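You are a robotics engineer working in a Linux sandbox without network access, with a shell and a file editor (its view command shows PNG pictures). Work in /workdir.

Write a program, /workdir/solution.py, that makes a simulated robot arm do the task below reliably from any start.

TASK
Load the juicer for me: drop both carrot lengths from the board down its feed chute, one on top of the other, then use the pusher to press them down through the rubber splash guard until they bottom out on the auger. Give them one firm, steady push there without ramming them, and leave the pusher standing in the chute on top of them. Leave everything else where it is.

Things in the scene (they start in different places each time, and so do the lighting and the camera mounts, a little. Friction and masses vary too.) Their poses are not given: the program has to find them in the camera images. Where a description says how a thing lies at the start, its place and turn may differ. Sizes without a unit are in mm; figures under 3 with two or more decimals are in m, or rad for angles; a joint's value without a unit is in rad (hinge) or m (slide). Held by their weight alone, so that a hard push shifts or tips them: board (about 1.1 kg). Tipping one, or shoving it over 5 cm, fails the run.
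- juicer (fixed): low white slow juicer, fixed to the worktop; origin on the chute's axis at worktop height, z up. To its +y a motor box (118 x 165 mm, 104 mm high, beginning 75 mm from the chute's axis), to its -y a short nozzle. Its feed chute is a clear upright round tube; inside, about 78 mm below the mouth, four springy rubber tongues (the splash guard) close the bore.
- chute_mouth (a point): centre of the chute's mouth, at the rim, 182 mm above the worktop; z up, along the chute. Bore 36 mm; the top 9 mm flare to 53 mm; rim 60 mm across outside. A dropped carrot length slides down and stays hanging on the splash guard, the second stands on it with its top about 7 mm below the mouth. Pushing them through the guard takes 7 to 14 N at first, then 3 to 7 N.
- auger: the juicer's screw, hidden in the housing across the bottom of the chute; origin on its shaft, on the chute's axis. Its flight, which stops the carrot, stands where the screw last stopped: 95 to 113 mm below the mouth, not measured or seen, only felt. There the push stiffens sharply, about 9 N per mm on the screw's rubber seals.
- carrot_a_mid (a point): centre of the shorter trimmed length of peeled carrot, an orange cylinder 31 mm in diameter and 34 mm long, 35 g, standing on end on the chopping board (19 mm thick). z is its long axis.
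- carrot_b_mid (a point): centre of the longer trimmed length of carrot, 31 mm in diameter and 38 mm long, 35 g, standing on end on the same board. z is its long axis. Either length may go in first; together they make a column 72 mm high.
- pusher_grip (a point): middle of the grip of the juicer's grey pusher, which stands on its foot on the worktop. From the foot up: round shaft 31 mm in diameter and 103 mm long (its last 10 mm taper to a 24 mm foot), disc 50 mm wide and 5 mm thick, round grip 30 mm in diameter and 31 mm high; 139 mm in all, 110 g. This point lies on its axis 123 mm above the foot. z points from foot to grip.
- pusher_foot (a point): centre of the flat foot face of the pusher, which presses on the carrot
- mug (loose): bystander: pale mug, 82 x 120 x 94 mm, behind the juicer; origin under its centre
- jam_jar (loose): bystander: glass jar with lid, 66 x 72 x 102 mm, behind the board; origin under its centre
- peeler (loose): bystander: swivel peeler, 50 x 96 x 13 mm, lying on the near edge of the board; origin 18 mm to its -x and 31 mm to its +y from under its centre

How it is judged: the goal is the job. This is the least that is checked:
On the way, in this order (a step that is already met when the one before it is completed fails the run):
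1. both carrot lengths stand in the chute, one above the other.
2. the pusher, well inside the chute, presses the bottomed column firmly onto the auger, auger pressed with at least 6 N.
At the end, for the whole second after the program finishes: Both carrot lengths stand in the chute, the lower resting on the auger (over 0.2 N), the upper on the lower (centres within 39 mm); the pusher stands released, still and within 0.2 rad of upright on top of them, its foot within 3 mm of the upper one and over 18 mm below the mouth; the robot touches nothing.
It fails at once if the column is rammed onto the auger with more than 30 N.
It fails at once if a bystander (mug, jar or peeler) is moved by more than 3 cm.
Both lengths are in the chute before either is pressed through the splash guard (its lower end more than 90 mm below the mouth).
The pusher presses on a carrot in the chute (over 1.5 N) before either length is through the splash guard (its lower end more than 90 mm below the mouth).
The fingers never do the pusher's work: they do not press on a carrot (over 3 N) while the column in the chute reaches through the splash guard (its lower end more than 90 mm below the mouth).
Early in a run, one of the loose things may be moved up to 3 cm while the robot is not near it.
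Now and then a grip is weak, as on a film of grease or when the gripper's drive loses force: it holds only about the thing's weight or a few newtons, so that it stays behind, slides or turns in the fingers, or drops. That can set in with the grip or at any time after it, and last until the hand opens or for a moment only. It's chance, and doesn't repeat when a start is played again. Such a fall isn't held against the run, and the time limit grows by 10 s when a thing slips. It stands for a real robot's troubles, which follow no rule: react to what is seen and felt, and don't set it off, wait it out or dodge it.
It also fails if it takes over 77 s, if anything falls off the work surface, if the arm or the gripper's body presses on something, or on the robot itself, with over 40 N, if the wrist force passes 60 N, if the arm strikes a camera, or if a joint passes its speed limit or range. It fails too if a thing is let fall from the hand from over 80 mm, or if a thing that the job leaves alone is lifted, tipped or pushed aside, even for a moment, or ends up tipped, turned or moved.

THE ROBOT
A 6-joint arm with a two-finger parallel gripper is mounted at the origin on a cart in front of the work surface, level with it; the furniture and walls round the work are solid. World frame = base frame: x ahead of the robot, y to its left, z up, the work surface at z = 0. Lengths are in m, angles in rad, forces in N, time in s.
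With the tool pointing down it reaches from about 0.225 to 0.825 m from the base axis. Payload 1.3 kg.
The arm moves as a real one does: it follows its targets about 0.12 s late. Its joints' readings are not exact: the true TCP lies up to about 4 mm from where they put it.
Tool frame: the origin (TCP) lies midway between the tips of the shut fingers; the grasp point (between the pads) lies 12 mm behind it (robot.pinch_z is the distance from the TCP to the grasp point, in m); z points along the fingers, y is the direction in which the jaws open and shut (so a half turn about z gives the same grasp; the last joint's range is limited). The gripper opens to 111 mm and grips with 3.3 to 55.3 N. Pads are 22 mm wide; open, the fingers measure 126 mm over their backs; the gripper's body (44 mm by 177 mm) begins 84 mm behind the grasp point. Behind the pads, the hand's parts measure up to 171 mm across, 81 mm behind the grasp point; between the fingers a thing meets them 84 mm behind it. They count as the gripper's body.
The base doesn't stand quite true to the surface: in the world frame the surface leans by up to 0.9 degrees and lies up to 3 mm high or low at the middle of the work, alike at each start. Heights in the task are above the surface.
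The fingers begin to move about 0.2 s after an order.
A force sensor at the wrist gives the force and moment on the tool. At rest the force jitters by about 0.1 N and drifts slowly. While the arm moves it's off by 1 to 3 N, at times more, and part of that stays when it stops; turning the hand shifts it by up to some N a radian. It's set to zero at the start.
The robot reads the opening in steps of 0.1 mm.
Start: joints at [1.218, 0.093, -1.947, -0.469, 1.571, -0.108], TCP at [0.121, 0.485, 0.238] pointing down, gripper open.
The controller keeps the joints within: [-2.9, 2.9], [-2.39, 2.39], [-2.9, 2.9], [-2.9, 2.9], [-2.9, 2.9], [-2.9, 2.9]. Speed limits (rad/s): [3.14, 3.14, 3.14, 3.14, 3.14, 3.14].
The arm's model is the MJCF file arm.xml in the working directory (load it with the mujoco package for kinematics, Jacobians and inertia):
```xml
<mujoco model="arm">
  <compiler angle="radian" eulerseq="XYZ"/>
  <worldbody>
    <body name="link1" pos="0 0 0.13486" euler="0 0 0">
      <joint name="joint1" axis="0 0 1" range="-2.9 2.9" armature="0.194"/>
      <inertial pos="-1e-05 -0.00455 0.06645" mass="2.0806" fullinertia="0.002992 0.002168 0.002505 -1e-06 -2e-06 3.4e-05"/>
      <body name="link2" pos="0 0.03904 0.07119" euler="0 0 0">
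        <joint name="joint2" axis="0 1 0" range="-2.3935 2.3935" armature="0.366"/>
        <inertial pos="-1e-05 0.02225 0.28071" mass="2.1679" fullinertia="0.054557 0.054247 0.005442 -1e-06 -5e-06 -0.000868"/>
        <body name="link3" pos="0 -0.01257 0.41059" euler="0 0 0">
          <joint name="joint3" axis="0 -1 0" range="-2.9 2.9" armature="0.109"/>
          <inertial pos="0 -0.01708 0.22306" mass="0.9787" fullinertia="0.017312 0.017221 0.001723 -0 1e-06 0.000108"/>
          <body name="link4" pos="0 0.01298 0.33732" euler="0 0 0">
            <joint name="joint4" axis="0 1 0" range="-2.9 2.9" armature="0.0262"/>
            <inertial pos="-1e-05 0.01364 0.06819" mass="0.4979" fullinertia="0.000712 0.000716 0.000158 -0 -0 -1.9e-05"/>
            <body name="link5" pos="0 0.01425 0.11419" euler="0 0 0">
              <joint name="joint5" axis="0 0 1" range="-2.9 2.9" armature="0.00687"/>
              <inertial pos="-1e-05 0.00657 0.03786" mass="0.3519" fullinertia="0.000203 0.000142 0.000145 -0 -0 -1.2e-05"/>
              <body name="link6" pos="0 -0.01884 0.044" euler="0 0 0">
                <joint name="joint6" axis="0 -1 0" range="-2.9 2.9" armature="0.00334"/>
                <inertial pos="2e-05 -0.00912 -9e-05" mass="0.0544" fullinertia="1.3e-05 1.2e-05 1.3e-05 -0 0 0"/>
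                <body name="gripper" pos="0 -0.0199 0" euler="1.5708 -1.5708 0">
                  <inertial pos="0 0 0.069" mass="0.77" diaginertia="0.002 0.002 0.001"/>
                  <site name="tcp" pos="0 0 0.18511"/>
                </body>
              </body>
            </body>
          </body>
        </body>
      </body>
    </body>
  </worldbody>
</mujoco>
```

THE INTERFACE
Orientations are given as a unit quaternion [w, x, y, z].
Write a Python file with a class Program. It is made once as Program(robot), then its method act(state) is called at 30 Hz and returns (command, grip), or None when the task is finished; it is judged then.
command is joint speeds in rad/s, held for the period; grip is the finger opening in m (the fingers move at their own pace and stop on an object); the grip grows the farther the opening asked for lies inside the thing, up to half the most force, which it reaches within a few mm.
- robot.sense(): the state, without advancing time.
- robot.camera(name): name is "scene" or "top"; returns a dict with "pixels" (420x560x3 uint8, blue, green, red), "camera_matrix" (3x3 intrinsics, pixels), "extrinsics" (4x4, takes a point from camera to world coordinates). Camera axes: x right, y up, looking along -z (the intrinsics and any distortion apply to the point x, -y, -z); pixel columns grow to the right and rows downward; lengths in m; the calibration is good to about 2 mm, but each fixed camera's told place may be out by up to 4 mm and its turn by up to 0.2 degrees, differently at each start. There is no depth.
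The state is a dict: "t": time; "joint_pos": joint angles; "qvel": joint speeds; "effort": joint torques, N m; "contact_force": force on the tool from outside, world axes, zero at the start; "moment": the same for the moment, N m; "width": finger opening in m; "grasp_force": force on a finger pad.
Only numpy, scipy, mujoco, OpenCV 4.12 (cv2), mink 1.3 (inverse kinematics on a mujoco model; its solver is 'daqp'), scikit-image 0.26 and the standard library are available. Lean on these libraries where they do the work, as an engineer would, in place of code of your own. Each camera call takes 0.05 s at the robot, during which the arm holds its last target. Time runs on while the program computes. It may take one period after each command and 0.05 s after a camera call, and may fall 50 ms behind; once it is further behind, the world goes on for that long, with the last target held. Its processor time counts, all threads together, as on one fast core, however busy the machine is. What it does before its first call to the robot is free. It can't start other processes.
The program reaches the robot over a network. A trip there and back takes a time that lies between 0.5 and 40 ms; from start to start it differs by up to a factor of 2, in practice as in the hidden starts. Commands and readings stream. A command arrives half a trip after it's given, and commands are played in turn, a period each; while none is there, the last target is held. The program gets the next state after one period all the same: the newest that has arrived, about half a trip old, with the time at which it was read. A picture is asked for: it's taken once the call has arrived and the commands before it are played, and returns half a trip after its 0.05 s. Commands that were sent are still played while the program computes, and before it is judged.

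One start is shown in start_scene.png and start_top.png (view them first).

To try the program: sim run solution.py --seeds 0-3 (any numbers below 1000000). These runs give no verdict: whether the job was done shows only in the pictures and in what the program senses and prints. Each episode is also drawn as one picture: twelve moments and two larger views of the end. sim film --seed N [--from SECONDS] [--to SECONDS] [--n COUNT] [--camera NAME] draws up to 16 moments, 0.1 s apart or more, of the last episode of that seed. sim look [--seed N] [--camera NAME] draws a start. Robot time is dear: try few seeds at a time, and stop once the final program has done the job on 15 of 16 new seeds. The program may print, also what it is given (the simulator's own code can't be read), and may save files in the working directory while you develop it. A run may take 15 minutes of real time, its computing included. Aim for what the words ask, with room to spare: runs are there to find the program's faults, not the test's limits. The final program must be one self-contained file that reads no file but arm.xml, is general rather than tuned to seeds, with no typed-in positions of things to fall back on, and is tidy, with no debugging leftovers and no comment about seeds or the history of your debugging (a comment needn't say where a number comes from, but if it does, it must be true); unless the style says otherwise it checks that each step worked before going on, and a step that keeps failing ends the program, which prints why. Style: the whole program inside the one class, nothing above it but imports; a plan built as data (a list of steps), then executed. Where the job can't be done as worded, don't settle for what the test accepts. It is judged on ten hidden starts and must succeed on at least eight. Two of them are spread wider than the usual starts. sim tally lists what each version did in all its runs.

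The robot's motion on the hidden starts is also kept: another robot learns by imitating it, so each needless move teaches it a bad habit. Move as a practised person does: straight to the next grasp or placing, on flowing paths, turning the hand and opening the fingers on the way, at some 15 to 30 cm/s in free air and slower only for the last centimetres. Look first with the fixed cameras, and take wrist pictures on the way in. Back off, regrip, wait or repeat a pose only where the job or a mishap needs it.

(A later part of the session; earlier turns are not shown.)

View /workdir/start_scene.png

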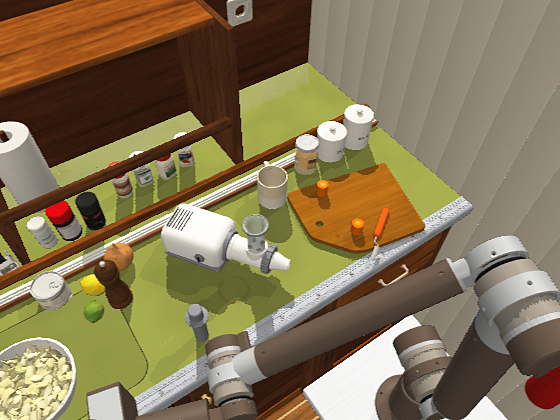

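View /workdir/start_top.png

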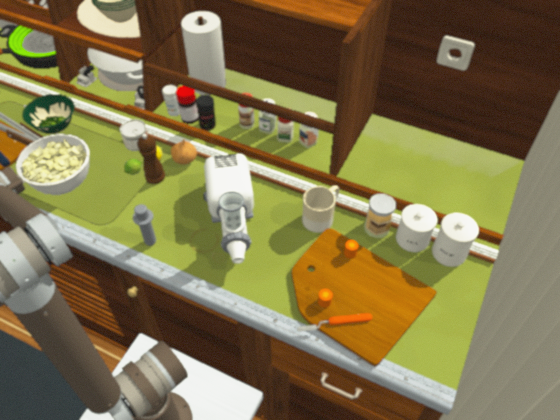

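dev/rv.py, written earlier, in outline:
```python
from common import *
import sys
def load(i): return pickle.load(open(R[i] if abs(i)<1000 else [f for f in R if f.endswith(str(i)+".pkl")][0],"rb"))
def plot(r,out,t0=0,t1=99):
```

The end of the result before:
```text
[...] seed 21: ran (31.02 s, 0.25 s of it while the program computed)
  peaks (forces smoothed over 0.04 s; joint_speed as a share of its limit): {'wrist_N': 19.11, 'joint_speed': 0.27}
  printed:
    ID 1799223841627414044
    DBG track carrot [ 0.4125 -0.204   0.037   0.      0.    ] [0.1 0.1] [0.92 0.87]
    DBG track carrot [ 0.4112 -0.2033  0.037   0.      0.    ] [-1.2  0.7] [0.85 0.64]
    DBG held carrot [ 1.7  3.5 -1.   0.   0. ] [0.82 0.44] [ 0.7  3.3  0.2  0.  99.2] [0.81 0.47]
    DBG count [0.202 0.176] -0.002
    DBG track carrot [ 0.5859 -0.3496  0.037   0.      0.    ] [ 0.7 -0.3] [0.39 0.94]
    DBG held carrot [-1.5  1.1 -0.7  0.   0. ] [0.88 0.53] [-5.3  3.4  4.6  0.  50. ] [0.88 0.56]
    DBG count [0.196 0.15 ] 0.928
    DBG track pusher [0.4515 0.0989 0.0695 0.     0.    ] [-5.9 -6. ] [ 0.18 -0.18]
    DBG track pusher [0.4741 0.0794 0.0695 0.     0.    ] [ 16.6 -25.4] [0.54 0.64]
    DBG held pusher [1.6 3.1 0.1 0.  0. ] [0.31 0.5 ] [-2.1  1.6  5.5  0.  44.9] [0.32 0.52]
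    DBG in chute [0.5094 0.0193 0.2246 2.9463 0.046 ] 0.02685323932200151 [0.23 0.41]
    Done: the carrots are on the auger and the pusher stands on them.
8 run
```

```bash
cd /workdir; cat > dev/sm.py <<'E'
from rv import *
for f in R[-int(sys.argv[1]):]:
    L=pickle.load(open(f,'rb'))['log']; F=np.array([l['contact_force'] for l in L]); t=np.array([l['t'] for l in L]); tags=[l['tag'] for l in L]
    segs=[];i0=0
    for i in range(1,len(L)+1):
        if i==len(L) or tags[i]!=tags[i0]: segs.append((tags[i0],i0,i)); i0=i
    o=[]
    for g,a,b in segs:
        d=F[a:b]-F[max(a-5,0):a+1].mean(0)
        if g in('feel_down','descend','regrip','feed'): o.append('%s %.1f'%(g[:4],np.linalg.norm(d,axis=1).max()))
        if g=='push': o.append('push pk %.1f hold %.1f lat %.1f %.1fs'%(d[:,2].max(),d[-20:,2].mean(),np.hypot(*d[:,:2].T).max(),t[b-1]-t[a]))
        if g=='unload': o.append('unl %.1fs'%(t[b-1]-t[a]))
    P=np.array([l['tcp'] for l in L]); v=np.linalg.norm(P[4:]-P[:-4],axis=1)/(t[4:]-t[:-4])
    print(f[-13:-4],'v %.2f'%v.max(),'yaw',np.round([l['pose'][3]+np.pi for l,k in zip(L,L[1:]) if l['tag']=='close' and k['tag']!='close'],1),*o,sep=' | ')
E
python dev/sm.py 8; python dev/rv.py 781637949345
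```

View /workdir/pics/plot.png

```bash
cd /workdir; cp $(ls -t pics/film_*_18.png | head -1) pics/a.png; cat solution.py
```

View /workdir/pics/a.png

```text
441953821 | v 0.32 | yaw | [ 0. -0.  0.] | desc 1.8 | feel 2.2 | feed 1.2 | desc 3.6 | feel 1.4 | feed 1.0 | desc 2.4 | feel 1.1 | push pk 19.8 hold 18.9 lat 4.1 3.6s | unl 1.3s
129554339 | v 0.32 | yaw | [ 0. -0.  0.  0.  0.] | desc 1.9 | feel 1.3 | feed 0.9 | desc 3.0 | regr 2.4 | feel 1.4 | feed 0.7 | desc 2.1 | regr 2.4 | feel 1.1 | push pk 20.6 hold 19.6 lat 3.9 3.7s | unl 1.3s
321561061 | v 0.31 | yaw | [ 0. -0.  0.] | desc 2.4 | feel 1.5 | feed 0.9 | desc 3.8 | feel 1.3 | feed 0.9 | desc 2.1 | feel 1.9 | push pk 20.0 hold 19.1 lat 3.7 3.6s | unl 1.4s
358146852 | v 0.31 | yaw | [ 0. -0.  0.] | desc 1.7 | feel 2.3 | feed 1.1 | desc 4.1 | feel 2.7 | feed 2.2 | desc 5.4 | feel 2.2 | push pk 20.9 hold 19.9 lat 2.8 3.3s | unl 1.1s
637949345 | v 0.33 | yaw | [ 0.8 -0.  -0.   0.   0. ] | desc 1.9 | feel 1.2 | feed 0.9 | desc 3.0 | feel 1.7 | feed 1.1 | desc 3.2 | regr 1.3 | regr 1.5 | feel 1.6 | push pk 20.0 hold 19.6 lat 3.2 3.7s | unl 1.0s
406585750 | v 0.31 | yaw | [0. 0. 0. 0.] | desc 2.4 | regr 1.2 | feel 1.4 | feed 0.7 | desc 3.9 | feel 1.5 | feed 0.7 | desc 2.3 | feel 1.4 | push pk 20.7 hold 19.8 lat 3.5 3.6s | unl 1.1s
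883130299 | v 0.31 | yaw | [ 0. -0.  0.] | desc 1.9 | feel 1.5 | feed 0.8 | desc 3.6 | feel 1.8 | feed 0.8 | desc 2.4 | feel 1.7 | push pk 20.1 hold 18.8 lat 4.7 3.2s | unl 1.1s
627414044 | v 0.31 | yaw | [ 0.  -0.  -0.2] | desc 2.2 | feel 1.1 | feed 1.2 | desc 1.9 | feel 4.0 | feed 2.3 | desc 2.3 | feel 1.7 | push pk 20.5 hold 19.8 lat 2.4 3.3s | unl 1.1s
```

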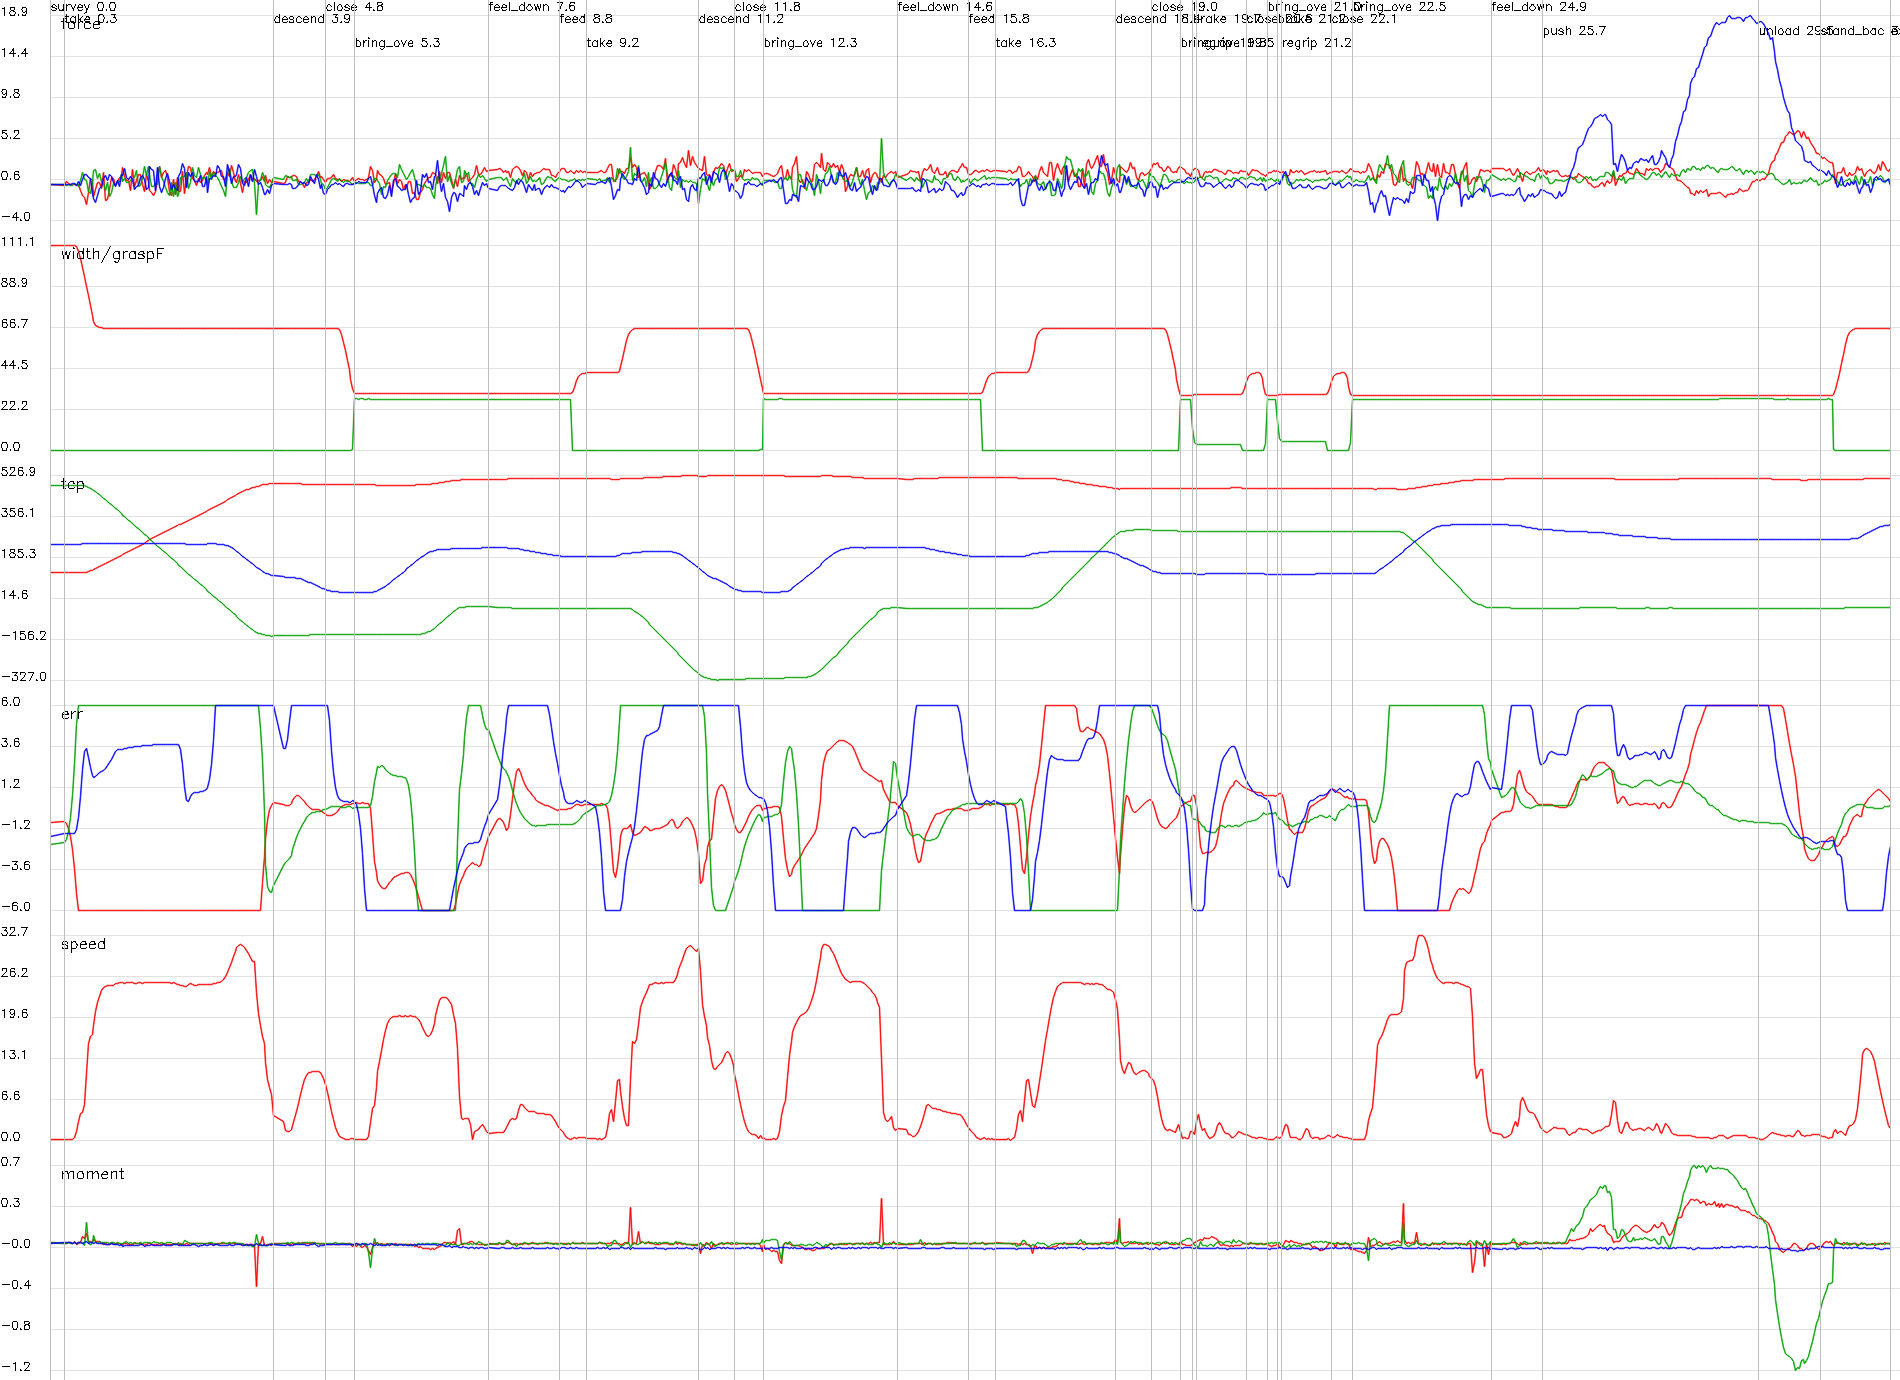

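```text
import cv2
import mink
import mujoco
import numpy as np
from scipy import ndimage, optimize, signal
from scipy.spatial.transform import Rotation


class Program:
    """Drops two carrot lengths down a juicer's chute and presses them home with its pusher.

    A pose is [x, y, z, yaw, tilt]: a turn about the vertical, then a tilt about the turned
    y axis. The hand's pose is its TCP's (the jaws move along that y axis); a thing's pose is
    its middle's. Steps are generators that yield one command per control period.
    """

    class Mishap(Exception):
        """A step did not have the effect it should have had."""

    PERIOD = 1 / 30
    TRIES = 5

    # Robot
    START_JOINTS = np.array([1.218, 0.093, -1.947, -0.469, 1.571, -0.108])
    EASY_YAW = -np.pi       # jaws along the worktop, so that both cameras see between them
    SPEED, CLIMB, CREEP = 0.25, 0.20, 0.04
    OPEN, AJAR, SHUT = 0.066, 0.042, 0.0
    FULL_GRIP = 27.0
    HEADROOM = 0.022
    # Points on the open fingers and on the gripper's body, from the TCP with z up.
    HAND = np.array([[x, y, z] for x in (-0.011, 0.011) for y in (-0.041, 0.041) for z in (0.0, 0.04)]
                    + [[x, y, z] for x in (-0.025, 0.025) for y in np.linspace(-0.092, 0.092, 9)
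                       for z in (0.093, 0.125, 0.16)])

    # Scene
    AREA = np.array([[0.27, -0.56], [0.75, 0.70]])      # the part of the worktop that is searched
    CELL = 0.002
    MOUTH, BOARD, MOTOR_BOX = 0.182, 0.019, 0.104       # heights
    TOUCH = 2.5
    PUSH_FORCE = 20.0       # less the guard's drag, this leaves 13 to 17 N on the auger

    # sections: cylinders (from, to, radius) along the axis, from the foot
    # width: the fingers' opening when they hold it; swing: how far it may turn in them
    # standing_grasp: the fingertips' distance from the foot
    # lying_grasps: choices of that distance and the hand's slant; bite: how far the tips go past the axis
    # lying: its middle's height and its tilt when it is on its side
    # sure_match, good_match: the outline match that counts in one view, and as the mean of both
    THINGS = {
        "carrot": dict(length=0.036, sections=[(0.0, 0.036, 0.0155)],
                       width=0.0308, swing=0.7, standing_grasp=0.020,
                       lying_grasps=[(0.025, 0.8), (0.025, 0.65), (0.025, 0.5), (0.025, 0.3)], bite=0.004,
                       lying=(0.0155, np.pi / 2), sure_match=0.66, good_match=0.5),
        "pusher": dict(length=0.139, sections=[(0.003, 0.1, 0.0155), (0.103, 0.108, 0.025), (0.112, 0.139, 0.015)],
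                       width=0.03, swing=0.3, standing_grasp=0.114,
                       lying_grasps=[(0.122, 0.8), (0.122, 0.65), (0.122, 0.5), (0.122, 0.3), (0.072, 0.25)], bite=0.009,
                       lying=(0.0215, 1.47), sure_match=0.42, good_match=0.38),
    }

    def __init__(self, robot):
        cv2.setNumThreads(1)
        self.robot = robot
        model = mujoco.MjModel.from_xml_path("arm.xml")
        self.commanded, self.measured = mink.Configuration(model), mink.Configuration(model)
        self.tcp_task = mink.FrameTask("tcp", "site", position_cost=1.0, orientation_cost=0.3, lm_damping=1e-4)
        self.limits = [mink.ConfigurationLimit(model),
                       mink.VelocityLimit(model, {f"joint{i}": 2.0 for i in range(1, 7)})]
        self.outlines = {name: self._outline(thing["sections"]) for name, thing in self.THINGS.items()}

        self.state = self.hand = None       # newest reading, and the hand's pose by it
        self.forces = []                    # the last few wrist forces
        self.origin = None                  # the commanded pose is this plus the legs under way
        self.legs, self.clock, self.grip = [], 0.0, self.OPEN

        self.camera_shift = {"scene": np.zeros(3), "top": np.zeros(3)}
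        self.first_views = self.views = None
        self.mouth = self.heights = self.surely_high = None
        self.waiting = {}                   # per kind of thing, the poses of those still to be fetched
        self.loaded = 0                     # how many lengths are in the chute
        self.struck = []                    # grasps on the way to which the hand met something
        self.held = None                    # (foot in the hand's frame, tilt against the hand)

        self.commands = self._execute(self._plan())

    def act(self, state):
        self.state = state
        self.forces = self.forces[-5:] + [np.array(state["contact_force"])]
        self.measured.update(state["joint_pos"])
        self.hand = self._hand_pose(self.measured)
        return next(self.commands, None)

    # ------------------------------------------------------------------ plan

    def _plan(self):
        """The steps, each with the number of lengths that are in the chute when it begins."""
        return [
            dict(name="look round", loaded=None, do=self._survey, args=()),
            dict(name="take the first carrot", loaded=0, do=self._take, args=("carrot",)),
            dict(name="feed the first carrot", loaded=0, do=self._feed, args=()),
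            dict(name="take the second carrot", loaded=1, do=self._take, args=("carrot",)),
            dict(name="feed the second carrot", loaded=1, do=self._feed, args=()),
            dict(name="take the pusher", loaded=2, do=self._take, args=("pusher",)),
            dict(name="press", loaded=2, do=self._press, args=()),
            dict(name="leave the pusher", loaded=2, do=self._leave, args=()),
        ]

    def _execute(self, plan):
        """Runs the plan. After a mishap a step is repeated or, if its thing is lost, that is fetched again."""
        near_start = np.abs(self.state["joint_pos"] - self.START_JOINTS) < 0.03
        self.commanded.update(np.where(near_start, self.START_JOINTS, self.state["joint_pos"]))
        self.origin = self._hand_pose(self.commanded)
        failures = [0] * len(plan)
        index = 0
        while index < len(plan):
            step = plan[index]
            try:
                yield from step["do"](*step["args"])
                index += 1
            except self.Mishap as mishap:
                failures[index] += 1
                print(f"{self.state['t']:.1f} s, {step['name']}: {mishap}")
                yield from self._brake()
                if failures[index] == self.TRIES:
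                    print(f"Giving up: '{step['name']}' failed {self.TRIES} times ({mishap}).")
                    return
                if step["loaded"] is not None and not self._holding():
                    yield from self._stand_back()
                    self._count_loaded()
                    index = [s["loaded"] for s in plan].index(self.loaded)
        print("Done: the carrots are on the auger and the pusher stands on them.")

    # ------------------------------------------------------------------ steps

    def _survey(self):
        """Finds the chute, the carrots and the pusher, and maps what stands in the way."""
        self.first_views = None
        self._look()
        mouths = self._find_mouth()
        self.mouth = np.append(mouths.mean(axis=0), self.MOUTH)
        for view, seen in zip(self.views, mouths):
            shift = np.append(self.mouth[:2] - seen, 0.0)
            self.camera_shift[view["name"]] += shift
            view["place"] = view["place"] + shift
        self.first_views = self.views
        self._map_heights()
        (first, _), *rest = self._candidates("carrot", self.BOARD, lying=False, count=4)
        others = [pose for pose, score in rest if score > 0.42 and self._distance(pose, first) > 0.025]
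        if not others:
            raise self.Mishap("two carrots are not seen on the board")
        self.waiting = dict(carrot=sorted([first, others[0]], key=lambda pose: self._distance(pose, self.mouth)),
                            pusher=[self._candidates("pusher", 0.0, lying=False, count=2)[0][0]])
        yield self._tick()

    def _take(self, name):
        """Reaches for the next thing of its kind, standing or lying, and closes the fingers on it."""
        pose = yield from self._find(name)
        grasp = self._choose_grasp(name, pose)
        # The first pictures are old by the time the hand is there, so it looks again on the way in.
        glance = self.views is self.first_views
        above = grasp.copy()
        above[2] += max(0.06 if glance else 0.045, self._overlap(self._hand_points(grasp)).max() + 0.015)
        arrival = self._travel(above)
        yield from self._wait(0.2)
        self.grip = self.OPEN
        yield from self._wait(arrival - (0.2 if glance or grasp[4] != 0 else 0.55))
        if glance:
            self._look()
            pose = self._locate(name)
            if pose is None or pose[4] > 0.5 or self._distance(pose, above) > 0.05:
                raise self.Mishap(f"the {name} is no longer there")
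            grasp[:2] = pose[:2]
            self._leg({0: grasp[0], 1: grasp[1]}, ramp=0.25)
            yield from self._wait(0.25 if self._distance(grasp, above) > 0.008 else 0.0)
        yield from self._descend(grasp)
        yield from self._close(name)
        if self._axis(pose) @ self._axis(grasp) < 0:
            pose = pose + [0, 0, 0, np.pi, 0]       # a lying carrot, taken by its other end
        self._note_hold(name, pose)
        self.held[0][1] = 0.0       # the jaws have centred it

    def _feed(self):
        """Lowers the held carrot into the bore and lets it drop."""
        yield from self._bring_over_chute("carrot")
        tare = self._tare()
        tilt = self._goal()[4]
        finger_clearance = 0.006 + 0.011 * abs(np.sin(tilt))
        depth = max(self._pose_holding(self.mouth - [0, 0, 0.015])[2], self.MOUTH + finger_clearance)
        yield from self._feel_down(depth, tare)
        self.held, self.grip = None, self.AJAR
        yield from self._wait(0.45)
        if abs(tilt) > 0.3:
            yield from self._stand_back()
        else:
            self._look()
        if not self._count_loaded():
            raise self.Mishap("the carrot is not seen in the chute")

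    def _press(self):
        """Pushes the column through the guard, holds it on the auger and takes the load off."""
        yield from self._bring_over_chute("pusher")
        tare = self._tare()
        yield from self._feel_down(self._pose_holding(self.mouth + [0, 0, 0.001])[2], tare, until_touch=True)
        stroke = yield from self._push(tare, self.PUSH_FORCE, hold=0.8)
        yield from self._unload(tare)
        if stroke < 0.009:
            raise self.Mishap(f"the pusher stuck after {1000 * stroke:.0f} mm")

    def _leave(self):
        """Lets go, lifts the hand clear and checks how the pusher stands."""
        yield from self._stand_back()
        pose, score = self._fit_pusher_in_chute()
        if score < 0.2 or self.MOUTH - self._foot("pusher", pose)[2] < 0.014:
            raise self.Mishap("the pusher is not seen standing deep in the chute")

    def _stand_back(self):
        """Opens the hand, lifts it clear, points it straight down and looks."""
        opening = self.grip != self.OPEN
        self.held, self.grip = None, self.OPEN
        yield from self._wait(0.3 if opening else 0.0)
        pose = self._goal()
        tilted = abs(pose[4]) > 0.1
        risen = self._leg({2: np.clip(pose[2] + (0.1 if tilted else 0.06), 0.12, 0.36)}, speed=0.15, ramp=0.4)
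        if tilted:
            risen = self._leg({3: self.EASY_YAW, 4: 0.0}, delay=0.7 * risen, ramp=0.6)
        yield from self._wait(risen + 0.1)
        self._look()

    # ------------------------------------------------------------------ grasping

    def _find(self, name):
        """Where the thing is. One that has fallen is watched until it is still, from the side if the arm hides it."""
        pose = self._locate(name)
        if pose is None:
            aside = -0.3 if self._goal()[1] > 0.1 else 0.4
            yield from self._wait(self._travel(np.array([0.3, aside, 0.24, self.EASY_YAW, 0.0])) + 0.1)
            self._look()
            if self._count_loaded():
                raise self.Mishap("the carrot fell into the chute")
            pose = self._locate(name)
        for _ in range(12):
            if pose is None or pose[4] < 0.5:
                break
            yield from self._wait(0.2)
            self._look()
            before, pose = pose, self._locate(name)
            if pose is not None and self._distance(pose, before) < 0.0015:
                break
        if pose is None:
            raise self.Mishap(f"the {name} is nowhere to be seen")
        return pose

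    def _choose_grasp(self, name, pose):
        """A standing thing is taken from above, a lying one aslant so that it can be turned upright."""
        thing = self.THINGS[name]
        if pose[4] < 0.5:
            tips = self._foot(name, pose) + thing["standing_grasp"] * self._axis(pose)
            return self._roomiest([[*tips, self.EASY_YAW + turn, 0.0] for turn in np.linspace(-1.5, 1.5, 13)])
        ends = [pose, pose + [0, 0, 0, np.pi, 0]] if name == "carrot" else [pose]
        grasps = []
        for end in ends:
            half_turns = round((end[3] - self.EASY_YAW) / np.pi)
            for along, slant in thing["lying_grasps"]:
                tips = self._foot(name, end) + along * self._axis(end) - [0, 0, thing["bite"]]
                grasps.append([*tips, end[3] - half_turns * np.pi, slant * (-1) ** half_turns])
        return self._roomiest(grasps, best_tilt=0.8)

    def _overlap(self, points):
        """How far each point lies below the height map."""
        return np.maximum(self._read_map(self.heights, points) - points[:, 2], 0.0)

    def _roomiest(self, poses, best_tilt=0.0):
        """Of several hand poses, the one that has most room and is easiest for the arm."""
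        def cost(pose):
            up = self._axis(pose)
            wrist = pose[:3] + 0.205 * up
            bearing = np.arctan2(wrist[1], wrist[0])
            across = np.array([-np.sin(bearing), np.cos(bearing), 0.0])
            link = np.cross(across, up)
            joint4 = wrist - 0.158 * link / np.linalg.norm(link)
            points = np.vstack([self._hand_points(pose), wrist - [0, 0, 0.06], joint4 - [0, 0, 0.06]])
            cramped = self._overlap(points) @ (1 + 10 * self._read_map(self.surely_high, points))
            folded = max(0.25 - np.linalg.norm(joint4 - [0, 0, 0.206]), 0.0)
            singular = max(abs(up @ across) - 0.75, 0.0)
            wound_up = max(abs(pose[3] - self.EASY_YAW - bearing) - 2.4, 0.0)
            hiding = max(-up[0], 0.0)       # leaning towards the cameras
            awkward = abs(pose[3] - self.EASY_YAW) + 4 * abs(abs(pose[4]) - best_tilt) + 3 * hiding
            struck = sum(np.abs(pose - grasp).max() < 0.03 for grasp in self.struck)
            return cramped + 2 * folded + singular + wound_up + 0.2 * struck + 0.01 * awkward

        return min(np.array(poses), key=cost)

    def _descend(self, grasp):
        """The last centimetres down to a grasp; recoils if the hand meets something."""
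< truncated lines 293-585 >
...) * self._ramp(green / red, 0.9, 0.82)
                view[kind] = orange * np.maximum(side, lit_end)
            elif kind == "pusher":
                bright = np.maximum(np.maximum(blue, green), red)
                view[kind] = self._ramp(blue / bright, 0.6, 0.83) * self._ramp(bright, 215, 185)
            else:
                worktop = (green > 0.85 * red) & (blue < 0.65 * green)
                wood, _ = ndimage.label((hue > 0.9) & (blue < 0.4 * red) & ~worktop)
                board = wood == np.bincount(wood[wood > 0]).argmax()
                floor = (worktop | board) * (1 - self._mask(view, "carrot"))
                view[kind] = cv2.morphologyEx(floor, cv2.MORPH_OPEN, np.ones((5, 5)))
        return view[kind]

    # ------------------------------------------------------------------ the fixed scene

    def _find_mouth(self):
        """The chute's mouth as each camera sees it: a thin dark ring of known size and height."""
        x, y = np.mgrid[-16:17, -16:17] * self.CELL
        ring = (np.abs(np.hypot(x, y) - 0.0275) < 0.0045) * np.exp(-2j * np.arctan2(y, x))
        roundness = []
        for view in self.views:
            # Edge directions as doubled angles, so that dark-to-light and light-to-dark count alike.
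            image = np.log(self._overhead(view, view["image"], self.MOUTH) + 30)
            gx, gy = cv2.Scharr(image, -1, 0, 1, scale=1 / 32), cv2.Scharr(image, -1, 1, 0, scale=1 / 32)
            xx, yy, xy = (sum(cv2.split(product)) for product in (gx * gx, gy * gy, gx * gy))
            edges = (xx - yy + 2j * xy) / (xx + yy + 4e-4)
            roundness.append(np.maximum(signal.fftconvolve(edges, ring / np.abs(ring).sum(), "same").real, 0.0))
        # The cameras may disagree by a centimetre, so each may have its peak a little to the side.
        widened = [cv2.dilate(score, np.ones((9, 9))) for score in roundness]
        best, mouths = 0.0, None
        for place in self._peaks(cv2.blur(widened[0] * widened[1], (5, 5)), 4):
            row, column = np.round((place - self.AREA[0]) / self.CELL).astype(int)
            window = np.s_[max(row - 7, 0):row + 8, max(column - 7, 0):column + 8]
            fits, quality = [], self._motor_box_beside(place)
            for view, score in zip(self.views, roundness):
                cell = np.add(ndimage.maximum_position(score[window]), [window[0].start, window[1].start])
                centre, darkness = self._fit_rim(view, self.AREA[0] + self.CELL * cell)
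                fits.append(centre)
                quality *= score[window].max() * max(darkness, 0.0)
            print("DBG mouth", place, round(quality, 3))
            if quality > best:
                best, mouths = quality, np.array(fits)
        if best < 0.02:
            raise self.Mishap("the chute is not seen")
        return mouths

    def _motor_box_beside(self, place):
        """How much of a colourless box top both cameras see at the motor box's distance from `place`."""
        along, across = np.meshgrid(np.linspace(0.10, 0.21, 6), np.linspace(-0.04, 0.04, 4))
        spots = np.outer(np.exp(1j * np.arange(0, 2 * np.pi, 0.1)), along + 1j * across)
        points = np.stack([place[0] + spots.real, place[1] + spots.imag, np.full(spots.shape, self.MOTOR_BOX)], axis=-1)
        colours = [self._sample(view, view["image"], points) for view in self.views]
        white = np.all([colour.min(axis=-1) > 0.78 * colour.max(axis=-1) for colour in colours], axis=0)
        return white.mean(axis=1).max() ** 2

    def _fit_rim(self, view, centre):
        """Centres a circle on the rim's dark line; returns the centre and how dark the line is."""
        brightness = np.log(view["image"][..., 1] + view["image"][..., 2] + 20)
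        angles = np.linspace(0, 2 * np.pi, 48, endpoint=False)
        circles = np.multiply.outer([0.025, 0.029, 0.033], np.column_stack([np.cos(angles), np.sin(angles), 0 * angles]))

        def lightness(xy):
            inner, line, outer = self._sample(view, brightness, circles + [*xy, self.MOUTH - 0.001])
            return np.mean(np.tanh((line - inner) / 0.2) + np.tanh((line - outer) / 0.2))

        simplex = centre + [[0, 0], [0.002, 0], [0, 0.002]]
        fit = optimize.minimize(lightness, centre, method="Nelder-Mead",
                                options=dict(initial_simplex=simplex, xatol=1e-4, fatol=1e-2, maxfev=60))
        return fit.x, -fit.fun

    def _map_heights(self):
        """Maps how high each spot may be built up: as far as both cameras see no floor behind it.

        That overrates things with clutter behind them, so the spots that are sure to be high
        (walls and the chute) are mapped as well.
        """
        solid, heights = True, 0.0
        for z in [*np.arange(0.02, 0.19, 0.02), 0.26, 0.34, 0.42]:
            for view in self.views:
                solid = solid & (self._overhead(view, self._mask(view, "floor"), z) < 0.5)
            heights = np.where(solid, min(z + 0.002, self.MOUTH), heights)
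        heights = cv2.morphologyEx(heights, cv2.MORPH_OPEN, np.ones((3, 3)))
        chute = self._cells_near(self.mouth, 0.03)
        margin = cv2.getStructuringElement(cv2.MORPH_ELLIPSE, (9, 9))
        self.heights = cv2.dilate(np.where(chute, self.MOUTH, heights), margin)
        self.surely_high = cv2.dilate((solid | chute).astype(float), margin)

    def _cells_near(self, place, radius):
        x, y = (np.arange(round((high - low) / self.CELL)) * self.CELL + low for low, high in self.AREA.T)
        return np.hypot(x[:, None] - place[0], y - place[1]) < radius

    def _erase(self, name, pose):
        """Takes a thing that is about to be picked up off the height map."""
        radius = max(section[2] for section in self.THINGS[name]["sections"])
        own_height = self.heights < min(self.THINGS[name]["length"] + 0.07, self.MOUTH)
        self.heights[self._cells_near(pose, radius + 0.022) & own_height] = 0.0

    def _read_map(self, overhead, points):
        return ndimage.map_coordinates(overhead, ((points[:, :2] - self.AREA[0]) / self.CELL).T, order=0)

    def _count_loaded(self):
        """Counts the lengths that show through the chute's wall and its mouth; tells if there is a new one."""
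        def redness(view):
            _, green, red = self._sample(view, view["image"], self.mouth - np.outer(np.linspace(0.055, 0.07, 6), [0, 0, 1])).T
            return np.median(1 - green / red)

        top = self.mouth - np.outer(np.linspace(0.006, 0.014, 6), [0, 0, 1])
        lower = [redness(view) - redness(first) for view, first in zip(self.views, self.first_views)]
        upper = max(np.median(1 - blue / red) for blue, _, red in (self._sample(view, view["image"], top).T for view in self.views))
        print("DBG count", np.round(lower, 3), round(upper, 3))
        count = 0 if min(lower) < 0.05 else 1 if upper < 0.55 else 2
        if count <= self.loaded:
            return False
        del self.waiting["carrot"][0]
        self.loaded += 1
        return True

    # ------------------------------------------------------------------ the loose things

    @staticmethod
    def _outline(sections):
        """Rows of (place along the axis, radius, angle) round the silhouette of a stack of cylinders."""
        rows = []
        for begin, end, radius in sections:
            for along in np.arange(begin + 0.004, end - 0.002, 0.006):
                rows += [(along, radius, 0.0), (along, radius, np.pi)]
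            for along, sign in ((begin, -1), (end, 1)):
                covered = any(other[2] > radius and abs(other[0 if sign > 0 else 1] - along) < 0.005 for other in sections)
                if not covered:
                    rows += [(along, radius, sign * angle) for angle in np.linspace(0.15, np.pi - 0.15, 9)]
        return np.array(rows).T

    def _match(self, view, name, poses):
        """For each pose, the thing's colour just inside its outline less that just outside."""
        along, radius, angle = self.outlines[name][:, None, :, None]
        axis = self._axis(poses)[:, None]
        sight = poses[:, None, :3] - view["place"]
        sight /= np.linalg.norm(sight, axis=-1, keepdims=True)
        side = np.cross(axis, sight)
        side /= np.linalg.norm(side, axis=-1, keepdims=True) + 1e-9
        up = np.cross(sight, side)
        squash = np.abs((axis * sight).sum(axis=-1, keepdims=True))
        edge = self._foot(name, poses)[:, None] + along * axis + radius * (np.cos(angle) * side + squash * np.sin(angle) * up)
        outward = (squash + 0.05) * np.cos(angle) * side + np.sin(angle) * up
        outward /= np.linalg.norm(outward, axis=-1, keepdims=True)
        gaps = np.array([-0.002, -0.006, 0.002, 0.006])[:, None, None, None]
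        colour = self._sample(view, self._mask(view, name), edge + gaps * outward).mean(axis=-1)
        return (colour[0] + colour[1] - colour[2] - colour[3]) / 2

    def _fit(self, name, guess, spans, trust=0.0):
        """The best-matching pose among guess + u @ spans, |u| <= 1, and its match in each view.

        `trust` is the match given up for going to the end of a span.
        """
        def cost(u):
            # A root mean square lets the view that sees the thing better count for more.
            scores = np.maximum([self._match(view, name, guess + u.T @ spans) for view in self.views], 0.0)
            return trust * (u ** 2).sum(axis=0) - np.sqrt(np.mean(scores ** 2, axis=0))

        spans = np.array(spans, float)
        best = optimize.differential_evolution(cost, [(-1, 1)] * len(spans), x0=np.zeros(len(spans)), popsize=12,
                                               maxiter=6 + 4 * len(spans), tol=0.003, polish=False, rng=0,
                                               vectorized=True, updating="deferred").x
        pose = guess + best @ spans
        return pose, np.array([self._match(view, name, pose[None])[0] for view in self.views])

    def _candidates(self, name, support, lying, count):
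        """Fits the thing, standing or lying on `support`, to the blobs of its colour; best first."""
        thing = self.THINGS[name]
        height, tilt = thing["lying"] if lying else (thing["length"] / 2, 0.0)
        z = support + height
        both = np.minimum(*[self._overhead(view, self._mask(view, name), z) for view in self.views])
        blobs = cv2.blur(both, (11, 11)) - cv2.blur(both, (41, 41))
        reach = 0.04 if lying and name == "pusher" else 0.012
        steps = np.arange(-reach, reach + 1e-6, 0.004 if reach < 0.02 else 0.008)
        yaws = np.arange(0, 2 * np.pi, 0.26) if lying else [0.0]
        nearby = np.stack(np.meshgrid(steps, steps, 0.0, yaws, 0.0), axis=-1).reshape(-1, 5)
        rough = []
        for place in self._peaks(blobs, 8):
            poses = nearby + [*place, z, 0.0, tilt]
            scores = np.min([self._match(view, name, poses) for view in self.views], axis=0)
            rough.append((scores.max(), poses[scores.argmax()]))
        spans = np.diag([0.008, 0.008, 0.0, 0.35, 0.0])[[0, 1, 3] if lying else [0, 1]]
        fits = [self._fit(name, pose, spans) for _, pose in sorted(rough, key=lambda entry: -entry[0])[:count]]
        return sorted([(pose, scores.mean()) for pose, scores in fits], key=lambda fit: -fit[1])

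    def _locate(self, name):
        """The pose of the next thing to fetch, or None if it is not seen."""
        last, *others = self.waiting[name]
        for pose in self._sightings(name, last):
            if all(self._distance(pose, other) > 0.025 for other in others):
                self._erase(name, last)
                self._erase(name, pose)
                self.waiting[name][0] = pose
                return pose
        return None

    def _sightings(self, name, last):
        """Poses in which the thing is seen: first near where it last was, then anywhere."""
        thing = self.THINGS[name]
        for reach in (0.006, 0.04):
            spans = np.diag([reach, reach, 0.0, 0.15 + 20 * reach, 0.0])[[0, 1, 3] if last[4] > 0.5 else [0, 1]]
            pose, scores = self._fit(name, last, spans)
            print("DBG track", name, pose.round(4), np.round((pose - last)[:2] * 1000, 1), scores.round(2))
            if scores.max() > thing["sure_match"] and np.abs(pose - last)[:2].max() < 0.9 * reach:
                yield pose
        if name == "pusher":
            pose, score = self._fit_pusher_in_chute()
            if score > 0.3:
                yield pose
        supports = (0.0, self.BOARD, self.MOTOR_BOX) if name == "carrot" else (0.0,)
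        fits = [fit for support in supports for lying in (False, True) for fit in self._candidates(name, support, lying, 2)]
        print("DBG all", [(p.round(3).tolist(), round(float(s), 2)) for p, s in sorted(fits, key=lambda fit: -fit[1])[:5]])
        for pose, score in sorted(fits, key=lambda fit: -fit[1]):
            # Whatever matched as well in the first pictures is some other thing of that colour.
            at_first = np.mean([self._match(view, name, pose[None])[0] for view in self.first_views])
            if score > thing["good_match"] and (at_first < 0.7 * score or self._distance(pose, last) < 0.04):
                yield pose

    def _fit_pusher_in_chute(self):
        half = self.THINGS["pusher"]["length"] / 2
        guess = np.array([*self.mouth, 0.0, 0.0]) + [0, 0, half - 0.025, 0, 0]
        spans = [[0, 0, 0.025, 0, 0], [0.012, 0, 0, 0, 0], [0, 0.012, 0, 0, 0]]
        pose, scores = self._fit("pusher", guess, spans, trust=0.01)
        pose[3] = np.arctan2(pose[1] - self.mouth[1], pose[0] - self.mouth[0])
        pose[4] = self._distance(pose, self.mouth) / half
        print("DBG in chute", pose.round(4), self.MOUTH - self._foot("pusher", pose)[2], scores.round(2))
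        return pose, scores.max()

    def _sight_held(self, name):
        """Measures where the thing sits in the fingers, as the cameras that found the mouth see it."""
        guess = np.array([*self._held_foot(), self.hand[3], self.hand[4] + self.held[1]])
        guess[:3] += self._axis(guess) * self.THINGS[name]["length"] / 2
        pose, scores = self._fit(name, guess, np.diag([0.012, 0.012, 0.004, 0, 0])[:3], trust=0.03)
        # After a slip it may hang lower, and have swung about the jaws' axis.
        forward = self._turn(np.array([0, 0, 0, guess[3], 0]))[:, 0]
        swing = self.THINGS[name]["swing"]
        spans = np.diag([0.015, 0.012, 0.018, 0, 0])
        spans[3] = [*forward * swing * (guess[2] - self.hand[2] - self.robot.pinch_z), 0, swing]
        slipped, slipped_scores = self._fit(name, guess, spans[:4], trust=0.03)
        print("DBG held", name, np.round((pose - guess) * 1000, 1), scores.round(2), np.round((slipped - guess) * 1000, 1), slipped_scores.round(2))
        if slipped_scores.mean() > scores.mean() + 0.08:
            pose, scores = slipped, slipped_scores
        if scores.max() > 0.3:
            self._note_hold(name, pose)
```

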